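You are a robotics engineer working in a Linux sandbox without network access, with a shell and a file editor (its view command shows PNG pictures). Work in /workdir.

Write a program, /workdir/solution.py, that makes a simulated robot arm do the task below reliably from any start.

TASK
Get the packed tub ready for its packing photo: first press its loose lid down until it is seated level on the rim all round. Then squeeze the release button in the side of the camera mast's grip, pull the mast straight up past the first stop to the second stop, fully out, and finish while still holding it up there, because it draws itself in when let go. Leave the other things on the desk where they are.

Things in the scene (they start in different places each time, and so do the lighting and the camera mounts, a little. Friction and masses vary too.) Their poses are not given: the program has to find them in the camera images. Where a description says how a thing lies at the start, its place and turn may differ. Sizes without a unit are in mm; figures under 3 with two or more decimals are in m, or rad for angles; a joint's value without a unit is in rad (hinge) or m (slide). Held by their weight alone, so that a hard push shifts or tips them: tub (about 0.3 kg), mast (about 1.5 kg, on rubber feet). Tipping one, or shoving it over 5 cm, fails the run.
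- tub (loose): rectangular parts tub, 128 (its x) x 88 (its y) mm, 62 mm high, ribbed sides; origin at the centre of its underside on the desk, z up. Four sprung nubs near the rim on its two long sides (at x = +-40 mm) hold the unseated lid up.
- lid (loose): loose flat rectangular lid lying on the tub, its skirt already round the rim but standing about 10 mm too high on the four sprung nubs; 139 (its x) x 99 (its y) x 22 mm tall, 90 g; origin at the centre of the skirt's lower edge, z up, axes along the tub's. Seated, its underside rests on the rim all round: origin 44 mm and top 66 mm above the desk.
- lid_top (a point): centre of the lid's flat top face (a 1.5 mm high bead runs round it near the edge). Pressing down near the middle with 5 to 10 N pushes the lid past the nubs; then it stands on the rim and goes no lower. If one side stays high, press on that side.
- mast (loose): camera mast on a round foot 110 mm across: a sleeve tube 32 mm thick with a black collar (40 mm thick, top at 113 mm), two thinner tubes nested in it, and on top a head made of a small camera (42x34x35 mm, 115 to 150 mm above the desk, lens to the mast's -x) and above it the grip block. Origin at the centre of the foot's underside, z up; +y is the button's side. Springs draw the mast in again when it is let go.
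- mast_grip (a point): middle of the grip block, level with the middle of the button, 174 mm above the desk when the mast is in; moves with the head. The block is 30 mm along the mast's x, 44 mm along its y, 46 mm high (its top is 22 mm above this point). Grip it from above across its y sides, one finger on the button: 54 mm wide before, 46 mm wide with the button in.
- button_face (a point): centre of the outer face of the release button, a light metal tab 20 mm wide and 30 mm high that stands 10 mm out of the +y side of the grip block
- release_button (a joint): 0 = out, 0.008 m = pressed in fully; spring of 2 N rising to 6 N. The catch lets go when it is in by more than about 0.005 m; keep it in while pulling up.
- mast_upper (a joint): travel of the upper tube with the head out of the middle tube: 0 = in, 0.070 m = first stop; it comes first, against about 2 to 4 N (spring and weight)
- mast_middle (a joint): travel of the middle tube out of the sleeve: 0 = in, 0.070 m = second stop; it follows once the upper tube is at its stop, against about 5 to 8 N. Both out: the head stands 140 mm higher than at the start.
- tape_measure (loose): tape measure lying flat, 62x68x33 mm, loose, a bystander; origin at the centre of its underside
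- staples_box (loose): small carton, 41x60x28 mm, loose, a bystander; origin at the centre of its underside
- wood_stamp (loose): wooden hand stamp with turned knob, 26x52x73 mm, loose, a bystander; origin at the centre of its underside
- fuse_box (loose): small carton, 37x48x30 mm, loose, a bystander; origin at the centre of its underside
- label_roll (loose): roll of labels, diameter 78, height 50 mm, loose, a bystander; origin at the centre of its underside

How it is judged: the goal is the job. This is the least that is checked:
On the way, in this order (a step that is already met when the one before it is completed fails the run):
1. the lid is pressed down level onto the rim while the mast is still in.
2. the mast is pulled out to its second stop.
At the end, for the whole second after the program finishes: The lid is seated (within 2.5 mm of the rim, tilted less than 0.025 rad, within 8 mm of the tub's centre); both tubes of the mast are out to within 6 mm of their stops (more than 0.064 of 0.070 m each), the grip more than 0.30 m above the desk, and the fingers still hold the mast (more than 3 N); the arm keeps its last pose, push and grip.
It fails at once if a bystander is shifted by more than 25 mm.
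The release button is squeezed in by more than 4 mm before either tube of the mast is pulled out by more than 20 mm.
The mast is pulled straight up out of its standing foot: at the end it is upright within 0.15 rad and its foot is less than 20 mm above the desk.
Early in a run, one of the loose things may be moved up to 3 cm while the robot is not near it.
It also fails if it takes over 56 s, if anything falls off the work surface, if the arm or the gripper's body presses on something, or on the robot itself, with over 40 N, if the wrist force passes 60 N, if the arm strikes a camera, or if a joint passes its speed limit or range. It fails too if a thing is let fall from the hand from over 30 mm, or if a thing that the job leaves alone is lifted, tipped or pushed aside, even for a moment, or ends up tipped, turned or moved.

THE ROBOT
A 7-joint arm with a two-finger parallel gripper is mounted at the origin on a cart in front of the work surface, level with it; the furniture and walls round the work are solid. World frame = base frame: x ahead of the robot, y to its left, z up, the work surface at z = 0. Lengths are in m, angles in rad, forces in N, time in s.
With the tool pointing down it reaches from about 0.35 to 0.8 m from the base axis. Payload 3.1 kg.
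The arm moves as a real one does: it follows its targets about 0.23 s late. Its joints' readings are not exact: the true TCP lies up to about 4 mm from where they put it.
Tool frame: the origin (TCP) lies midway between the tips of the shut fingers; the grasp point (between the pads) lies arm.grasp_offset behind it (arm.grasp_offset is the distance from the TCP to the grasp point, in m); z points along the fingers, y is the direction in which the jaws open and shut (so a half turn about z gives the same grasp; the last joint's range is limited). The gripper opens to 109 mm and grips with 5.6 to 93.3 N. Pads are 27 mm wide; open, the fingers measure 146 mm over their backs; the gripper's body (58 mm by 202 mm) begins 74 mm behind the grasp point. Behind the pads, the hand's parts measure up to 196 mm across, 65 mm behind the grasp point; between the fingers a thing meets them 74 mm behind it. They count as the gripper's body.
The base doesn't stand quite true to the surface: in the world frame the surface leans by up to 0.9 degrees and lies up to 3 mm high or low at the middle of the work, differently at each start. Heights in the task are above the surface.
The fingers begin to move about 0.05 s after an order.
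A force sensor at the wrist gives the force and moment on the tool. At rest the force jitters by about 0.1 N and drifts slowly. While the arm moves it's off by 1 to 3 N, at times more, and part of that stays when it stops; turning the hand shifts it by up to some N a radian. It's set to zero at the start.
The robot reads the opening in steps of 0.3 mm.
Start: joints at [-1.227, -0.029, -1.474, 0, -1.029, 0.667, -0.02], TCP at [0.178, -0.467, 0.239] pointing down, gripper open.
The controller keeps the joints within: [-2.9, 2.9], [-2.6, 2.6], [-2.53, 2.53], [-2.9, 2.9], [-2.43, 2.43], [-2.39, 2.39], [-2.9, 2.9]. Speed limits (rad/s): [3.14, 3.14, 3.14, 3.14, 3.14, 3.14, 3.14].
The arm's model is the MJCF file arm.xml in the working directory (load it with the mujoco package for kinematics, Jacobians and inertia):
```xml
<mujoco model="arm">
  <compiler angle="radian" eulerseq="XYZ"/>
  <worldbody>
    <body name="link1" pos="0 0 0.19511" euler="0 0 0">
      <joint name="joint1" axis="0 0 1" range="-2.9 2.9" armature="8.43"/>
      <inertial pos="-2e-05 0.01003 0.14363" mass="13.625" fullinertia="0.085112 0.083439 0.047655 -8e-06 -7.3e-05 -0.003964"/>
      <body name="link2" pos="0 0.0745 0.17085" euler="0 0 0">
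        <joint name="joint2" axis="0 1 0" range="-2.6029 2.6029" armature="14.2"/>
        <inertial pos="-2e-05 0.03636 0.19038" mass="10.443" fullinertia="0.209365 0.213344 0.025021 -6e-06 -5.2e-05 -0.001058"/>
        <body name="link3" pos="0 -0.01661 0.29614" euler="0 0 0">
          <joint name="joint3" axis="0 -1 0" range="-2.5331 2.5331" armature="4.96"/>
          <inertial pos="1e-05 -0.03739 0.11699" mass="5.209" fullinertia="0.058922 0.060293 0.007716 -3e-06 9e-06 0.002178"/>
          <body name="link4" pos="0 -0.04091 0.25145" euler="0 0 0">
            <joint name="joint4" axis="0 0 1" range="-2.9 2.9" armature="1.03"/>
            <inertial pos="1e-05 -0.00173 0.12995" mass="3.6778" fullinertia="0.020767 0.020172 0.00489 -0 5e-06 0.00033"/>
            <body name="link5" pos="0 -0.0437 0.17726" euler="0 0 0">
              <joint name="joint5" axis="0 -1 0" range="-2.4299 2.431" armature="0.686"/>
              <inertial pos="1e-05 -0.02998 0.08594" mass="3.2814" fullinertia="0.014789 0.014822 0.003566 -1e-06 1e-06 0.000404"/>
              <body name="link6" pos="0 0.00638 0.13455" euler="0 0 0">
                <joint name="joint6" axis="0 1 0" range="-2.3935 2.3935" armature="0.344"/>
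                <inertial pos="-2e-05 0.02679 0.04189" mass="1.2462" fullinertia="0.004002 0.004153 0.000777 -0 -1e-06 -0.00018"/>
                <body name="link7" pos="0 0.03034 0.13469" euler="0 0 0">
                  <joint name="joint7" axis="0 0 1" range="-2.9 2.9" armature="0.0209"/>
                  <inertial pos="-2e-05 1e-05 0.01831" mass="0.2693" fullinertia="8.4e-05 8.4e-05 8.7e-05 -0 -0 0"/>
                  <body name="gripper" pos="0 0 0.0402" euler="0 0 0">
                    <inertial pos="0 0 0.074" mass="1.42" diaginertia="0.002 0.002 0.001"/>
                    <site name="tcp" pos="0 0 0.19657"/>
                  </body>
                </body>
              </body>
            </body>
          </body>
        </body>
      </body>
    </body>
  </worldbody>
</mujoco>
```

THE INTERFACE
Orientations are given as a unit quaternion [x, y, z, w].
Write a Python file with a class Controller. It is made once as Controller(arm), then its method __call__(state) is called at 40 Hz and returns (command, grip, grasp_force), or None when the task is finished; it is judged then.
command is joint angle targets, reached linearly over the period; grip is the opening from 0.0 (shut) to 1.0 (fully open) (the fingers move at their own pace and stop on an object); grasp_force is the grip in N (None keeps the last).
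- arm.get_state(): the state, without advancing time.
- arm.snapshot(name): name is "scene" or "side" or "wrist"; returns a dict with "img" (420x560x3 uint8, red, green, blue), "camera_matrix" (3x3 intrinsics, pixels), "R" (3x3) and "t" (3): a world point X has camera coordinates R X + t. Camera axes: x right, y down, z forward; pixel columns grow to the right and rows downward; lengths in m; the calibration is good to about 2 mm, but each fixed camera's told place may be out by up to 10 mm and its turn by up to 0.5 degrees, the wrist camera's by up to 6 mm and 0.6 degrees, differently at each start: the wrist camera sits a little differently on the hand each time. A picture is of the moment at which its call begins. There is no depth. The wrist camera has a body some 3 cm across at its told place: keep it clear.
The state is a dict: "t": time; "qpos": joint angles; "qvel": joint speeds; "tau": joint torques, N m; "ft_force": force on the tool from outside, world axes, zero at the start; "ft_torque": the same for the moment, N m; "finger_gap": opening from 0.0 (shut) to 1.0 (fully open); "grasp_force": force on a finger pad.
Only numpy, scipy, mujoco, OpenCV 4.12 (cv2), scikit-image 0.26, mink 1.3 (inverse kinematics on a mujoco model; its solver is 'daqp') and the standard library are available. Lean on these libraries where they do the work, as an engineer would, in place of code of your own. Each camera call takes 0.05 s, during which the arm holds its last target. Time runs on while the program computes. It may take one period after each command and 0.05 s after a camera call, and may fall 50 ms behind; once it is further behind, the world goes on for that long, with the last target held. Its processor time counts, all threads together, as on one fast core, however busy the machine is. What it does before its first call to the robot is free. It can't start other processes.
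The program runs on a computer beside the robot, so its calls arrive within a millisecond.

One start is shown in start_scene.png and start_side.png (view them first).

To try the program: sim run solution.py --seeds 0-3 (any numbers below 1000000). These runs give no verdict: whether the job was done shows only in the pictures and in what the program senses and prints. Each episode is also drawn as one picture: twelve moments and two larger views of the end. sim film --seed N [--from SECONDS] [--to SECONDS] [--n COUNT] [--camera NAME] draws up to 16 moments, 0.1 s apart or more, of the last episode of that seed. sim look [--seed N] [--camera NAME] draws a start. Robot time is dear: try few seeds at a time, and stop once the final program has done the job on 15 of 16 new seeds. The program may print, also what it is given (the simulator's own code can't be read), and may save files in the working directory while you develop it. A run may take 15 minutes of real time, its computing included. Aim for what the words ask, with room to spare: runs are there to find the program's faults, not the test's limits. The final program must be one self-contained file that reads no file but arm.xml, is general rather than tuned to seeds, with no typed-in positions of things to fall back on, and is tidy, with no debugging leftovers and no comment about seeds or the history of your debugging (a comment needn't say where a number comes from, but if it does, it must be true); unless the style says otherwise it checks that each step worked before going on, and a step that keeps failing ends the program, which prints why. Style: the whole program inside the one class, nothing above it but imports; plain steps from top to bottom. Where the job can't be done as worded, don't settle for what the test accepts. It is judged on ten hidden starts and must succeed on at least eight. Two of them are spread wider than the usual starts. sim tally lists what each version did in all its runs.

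View /workdir/start_scene.png

View /workdir/start_side.png

```bash
cd /workdir; ls -la; sim --help; cat arm.xml | head -5; nproc; python -c "import sys; print(sys.version)"
```

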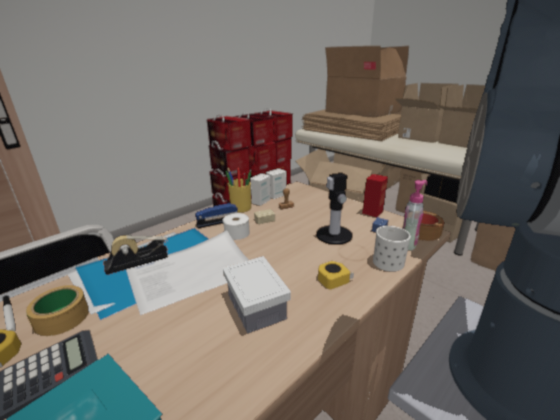

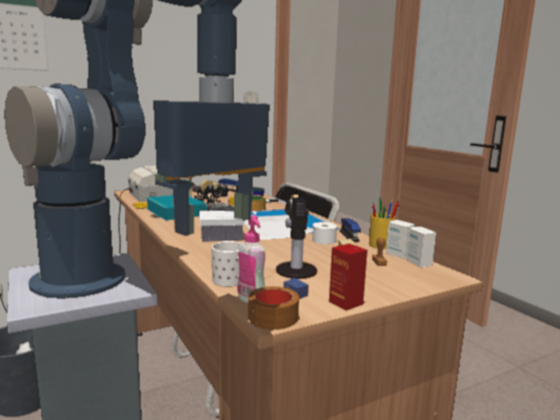

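```text
total 508
drwxr-xr-x  3 agent agent   4096 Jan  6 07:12 .
drwxr-xr-x 23 root  root    4096 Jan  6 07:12 ..
-rw-r--r--  1 agent agent   2431 Jan  1  1970 arm.xml
drwxr-xr-x  2 agent agent   4096 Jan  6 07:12 pics
-rw-r--r--  1 agent agent 231583 Jan  1  1970 start_scene.png
-rw-r--r--  1 agent agent 266495 Jan  1  1970 start_side.png
usage: sim [-h] {run,look,film,tally} ...

positional arguments:
  {run,look,film,tally}

options:
  -h, --help            show this help message and exit
<mujoco model="arm">
  <compiler angle="radian" eulerseq="XYZ"/>
  <worldbody>
    <body name="link1" pos="0 0 0.19511" euler="0 0 0">
      <joint name="joint1" axis="0 0 1" range="-2.9 2.9" armature="8.43"/>
4
3.13.15 (main, Aug  5 2026, 12:25:43) [GCC 15.3.0]
```

```bash
cd /workdir; for c in run look film tally; do sim $c --help; done; ls pics; sim tally
```

```text
usage: sim run [-h] [--seeds SEEDS] [--film] program

positional arguments:
  program

options:
  -h, --help     show this help message and exit
  --seeds SEEDS
  --film
usage: sim look [-h] [--seed SEED] [--camera CAMERA]

options:
  -h, --help       show this help message and exit
  --seed SEED
  --camera CAMERA
usage: sim film [-h] [--seed SEED] [--from START] [--to STOP] [--n N]
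                [--camera CAMERA]

options:
  -h, --help       show this help message and exit
  --seed SEED
  --from START
  --to STOP
  --n N
  --camera CAMERA
usage: sim tally [-h] [program]

positional arguments:
  program

options:
  -h, --help  show this help message and exit
no runs yet
```

```bash
cd /workdir; for s in 0 1 2 3 4 5; do for c in scene side wrist; do sim look --seed $s --camera $c; done; done; ls pics
```

```text
picture: /workdir/pics/look_1.png
picture: /workdir/pics/look_2.png
picture: /workdir/pics/look_3.png
picture: /workdir/pics/look_4.png
picture: /workdir/pics/look_5.png
picture: /workdir/pics/look_6.png
picture: /workdir/pics/look_7.png
picture: /workdir/pics/look_8.png
picture: /workdir/pics/look_9.png
picture: /workdir/pics/look_10.png
picture: /workdir/pics/look_11.png
picture: /workdir/pics/look_12.png
picture: /workdir/pics/look_13.png
picture: /workdir/pics/look_14.png
picture: /workdir/pics/look_15.png
picture: /workdir/pics/look_16.png
picture: /workdir/pics/look_17.png
picture: /workdir/pics/look_18.png
look_1.png
look_10.png
look_11.png
look_12.png
look_13.png
look_14.png
look_15.png
look_16.png
look_17.png
look_18.png
look_2.png
look_3.png
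look_4.png
look_5.png
look_6.png
look_7.png
look_8.png
look_9.png
```

```bash
cd /workdir; python -c "
import cv2,numpy as np
ims=[cv2.imread(f'pics/look_{i}.png') for i in range(1,19)]
print(ims[0].shape)
for k in range(2):
  cv2.imwrite(f'm{k}.png',np.vstack([np.hstack(ims[9*k+3*r:9*k+3*r+3]) for r in range(3)]))
"
```

View /workdir/m0.png

View /workdir/m1.png

```text
(420, 560, 3)
```

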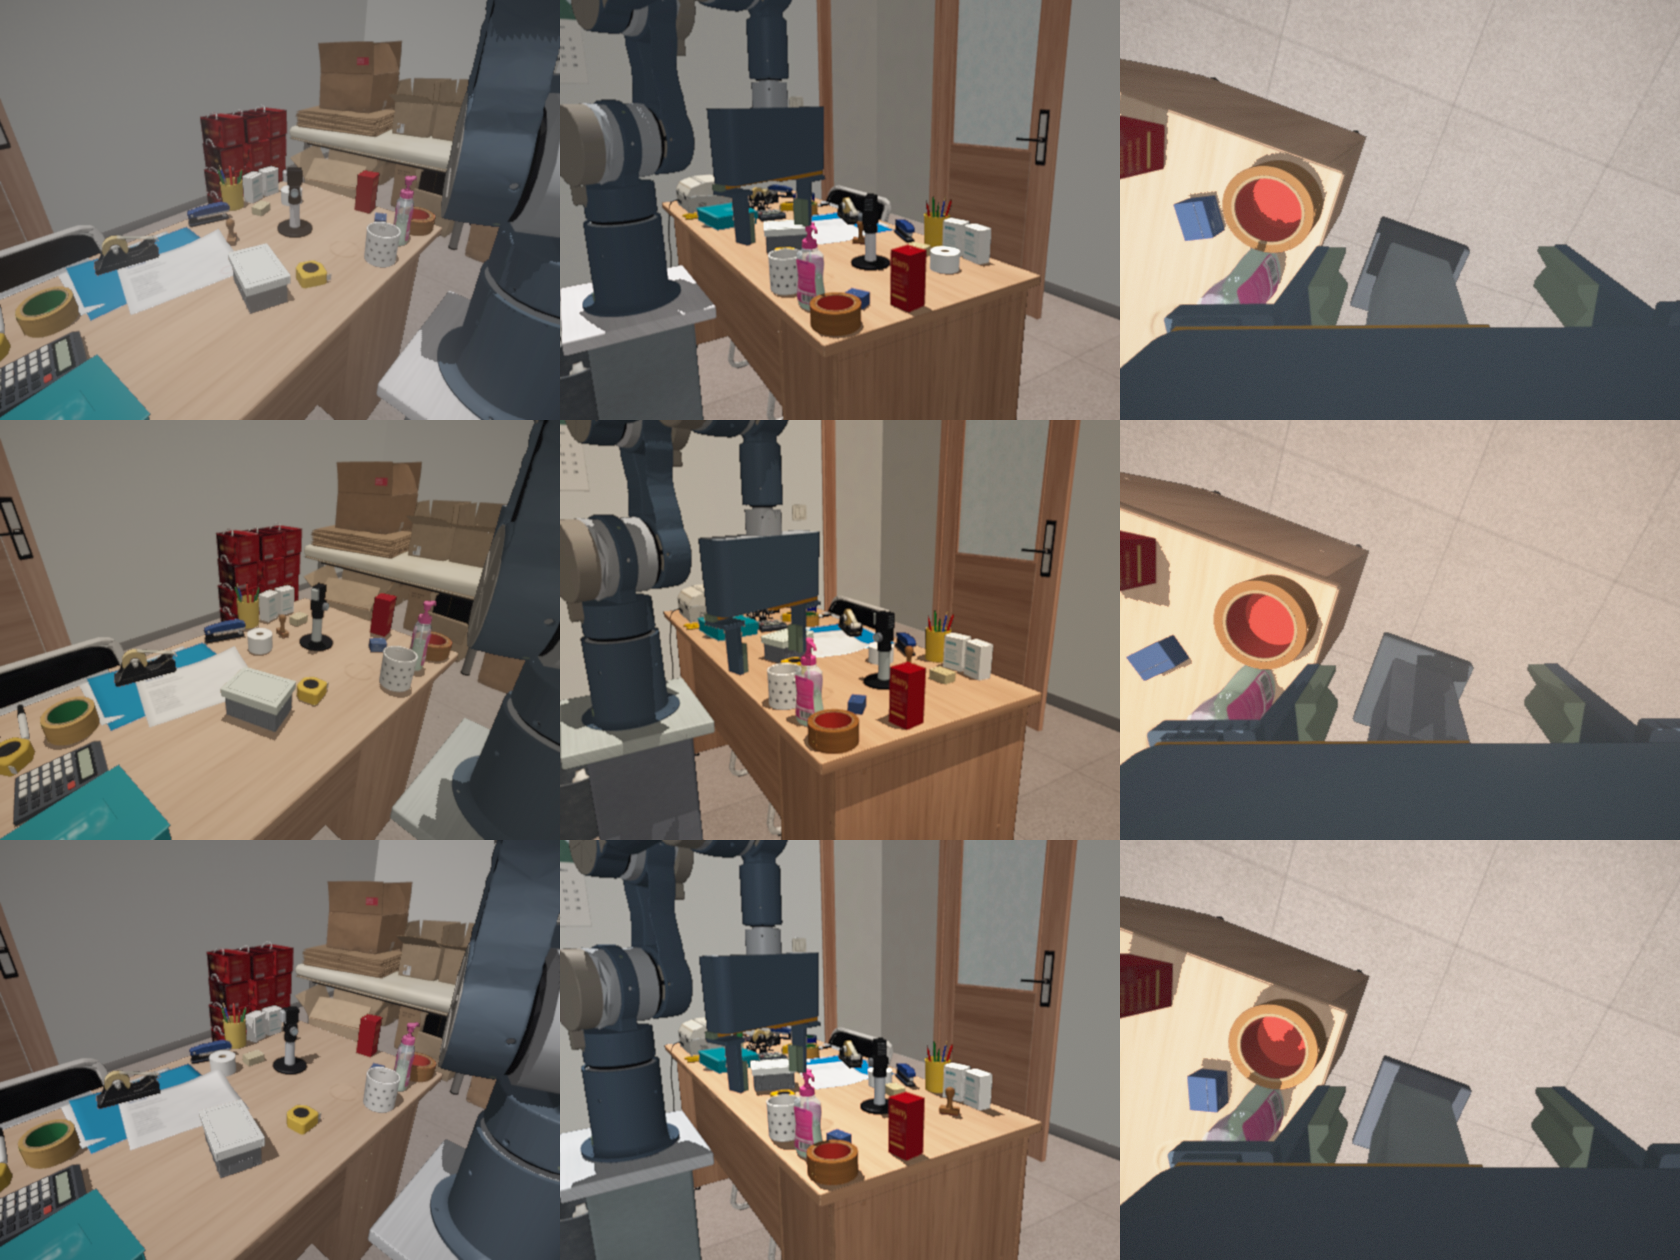

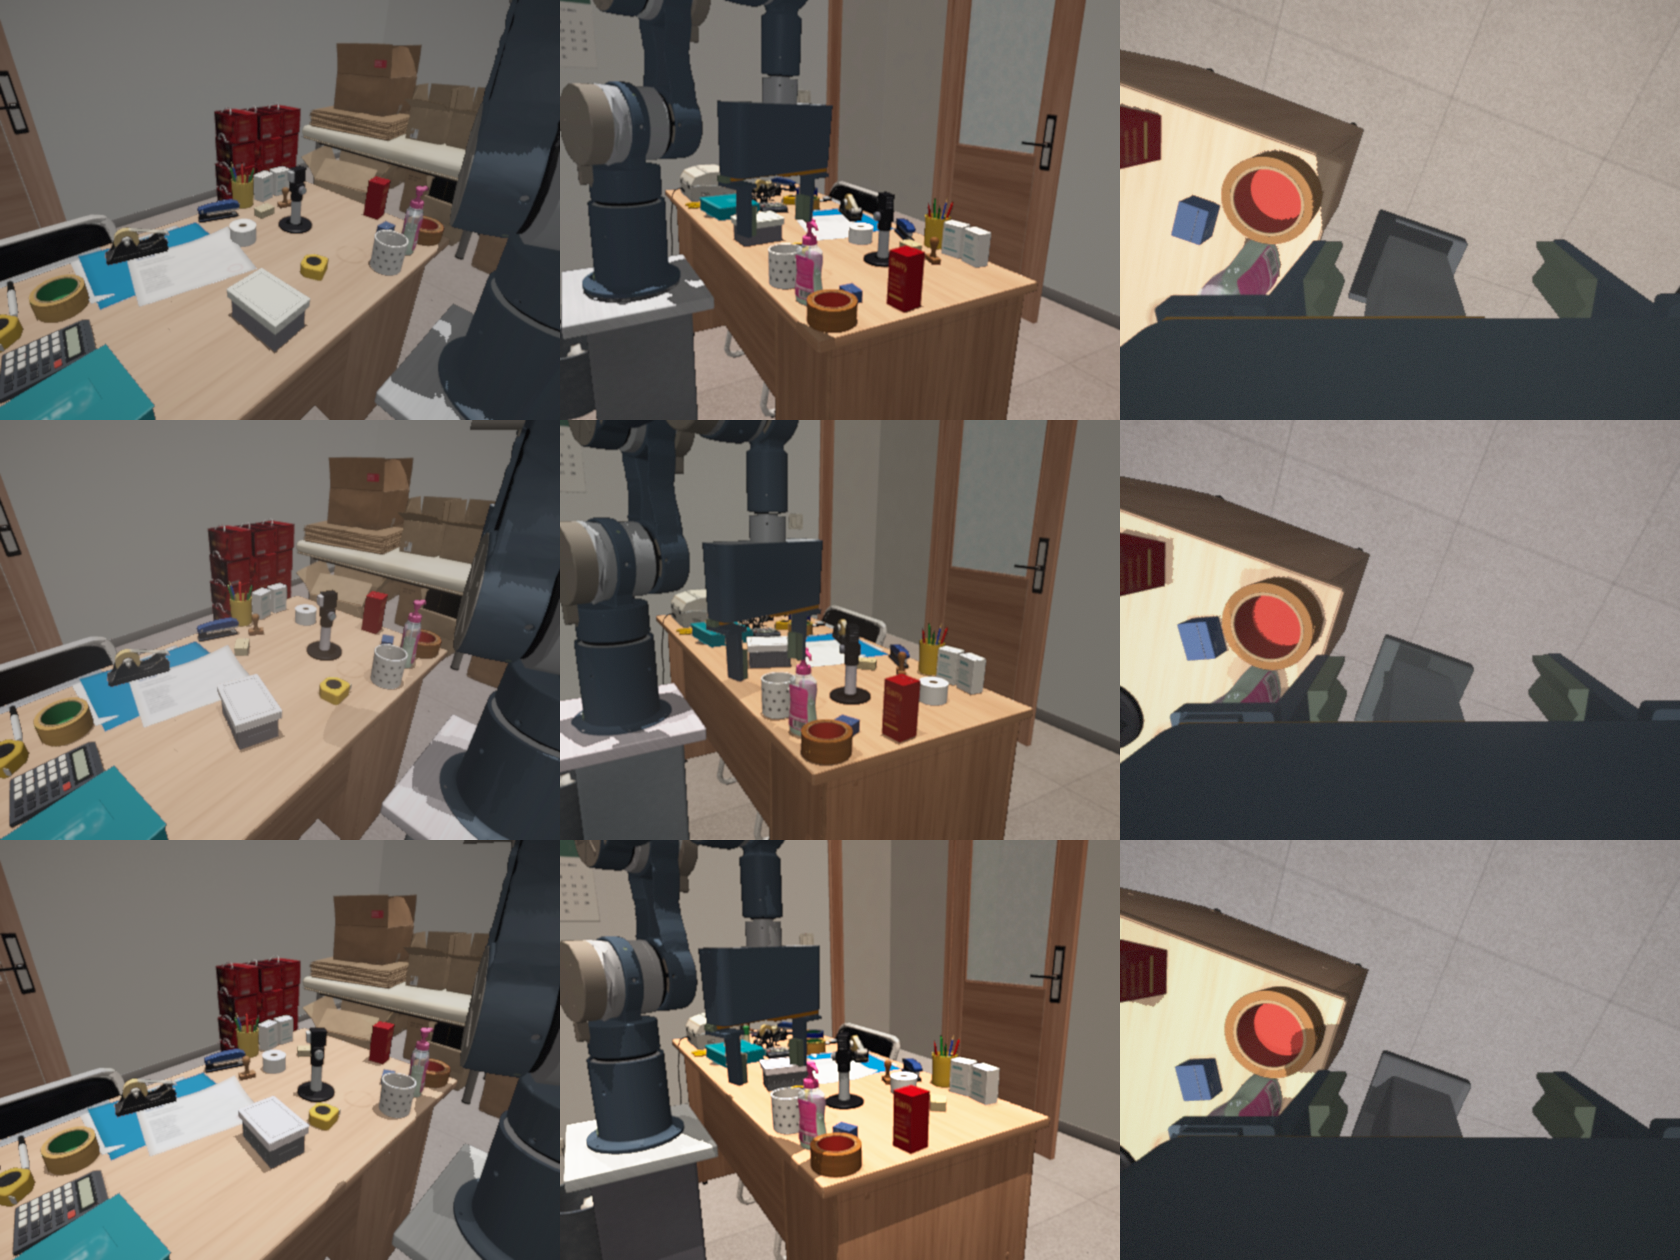

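```bash
cd /workdir; mkdir -p data; cat > probe0.py <<'E'
import numpy as np, pickle, time
class Controller:
    def __init__(self, arm):
        self.arm=arm
    def __call__(self, s):
        d={n:self.arm.snapshot(n) for n in ("scene","side","wrist")}
        d['state']=s
        print(s, self.arm.grasp_offset, [a for a in dir(self.arm) if not a.startswith('_')])
        for n in ("scene","side","wrist"):
            c=d[n]; print(n,c['camera_matrix'],c['R'],-c['R'].T@c['t'])
        pickle.dump(d,open('data/p0.pkl','wb'))
        return None
E
time sim run probe0.py --seeds 0
```

```text
seed 0: ran (1.45 s)
  peaks (forces smoothed over 0.04 s; joint_speed as a share of its limit): {'wrist_N': 0.05, 'joint_speed': 0.0}
  printed:
    {'t': 0.0, 'qpos': array([-1.22697269e+00, -2.18865368e-02, -1.47457102e+00,  1.44282935e-03,
           -1.03194641e+00,  6.67336789e-01, -1.99966232e-02]), 'qvel': array([-4.37852096e-04, -1.27771904e-04, -3.40009366e-04,  2.51031108e-04,
            1.00718429e-03,  7.68776066e-04,  1.29376743e-05]), 'tau': array([-2.15863758e-01, -4.84328055e+01,  5.30569728e+01, -2.71770276e+00,
            3.93042420e+00, -1.51668534e-01,  9.57486731e-03]), 'ft_force': array([0., 0., 0.]), 'ft_torque': array([-0.0031141 , -0.00201431, -0.0046841 ]), 'grasp_force': 0.0, 'finger_gap': 1.001069665386725} 0.0115 ['MotionError', 'get_state', 'grasp_offset', 'snapshot']
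    scene [[320.34963011   0.         280.43447449]
     [  0.         320.34963011 211.70514798]
     [  0.           0.           1.        ]] [[-0.71665611 -0.6967706  -0.03024504]
     [-0.3043851   0.35150171 -0.88532269]
     [ 0.627498   -0.62526577 -0.46399243]] [0.01198442 0.50038385 0.50909668]
    side [[454.73731248   0.         274.47643767]
     [  0.         454.73731248 212.74155482]
     [  0.           0.           1.        ]] [[ 0.85694923 -0.51449139 -0.03060437]
     [-0.14343765 -0.18103696 -0.97296005]
     [ 0.49503905  0.83816718 -0.22893692]] [-0.09832187 -1.11392752  0.42595892]
    wrist [[330.61413758   0.         284.6278113 ]
     [  0.         330.61413758 207.6004204 ]
     [  0.           0.           1.        ]] [[-0.93459643 -0.35570398 -0.0020489 ]
     [-0.34134812  0.89522709  0.28644355]
     [-0.10005488  0.26840851 -0.95809493]] [ 0.22415035 -0.53743427  0.4107022 ]
1 run

real	0m2.031s
user	0m0.024s
sys	0m0.000s
```

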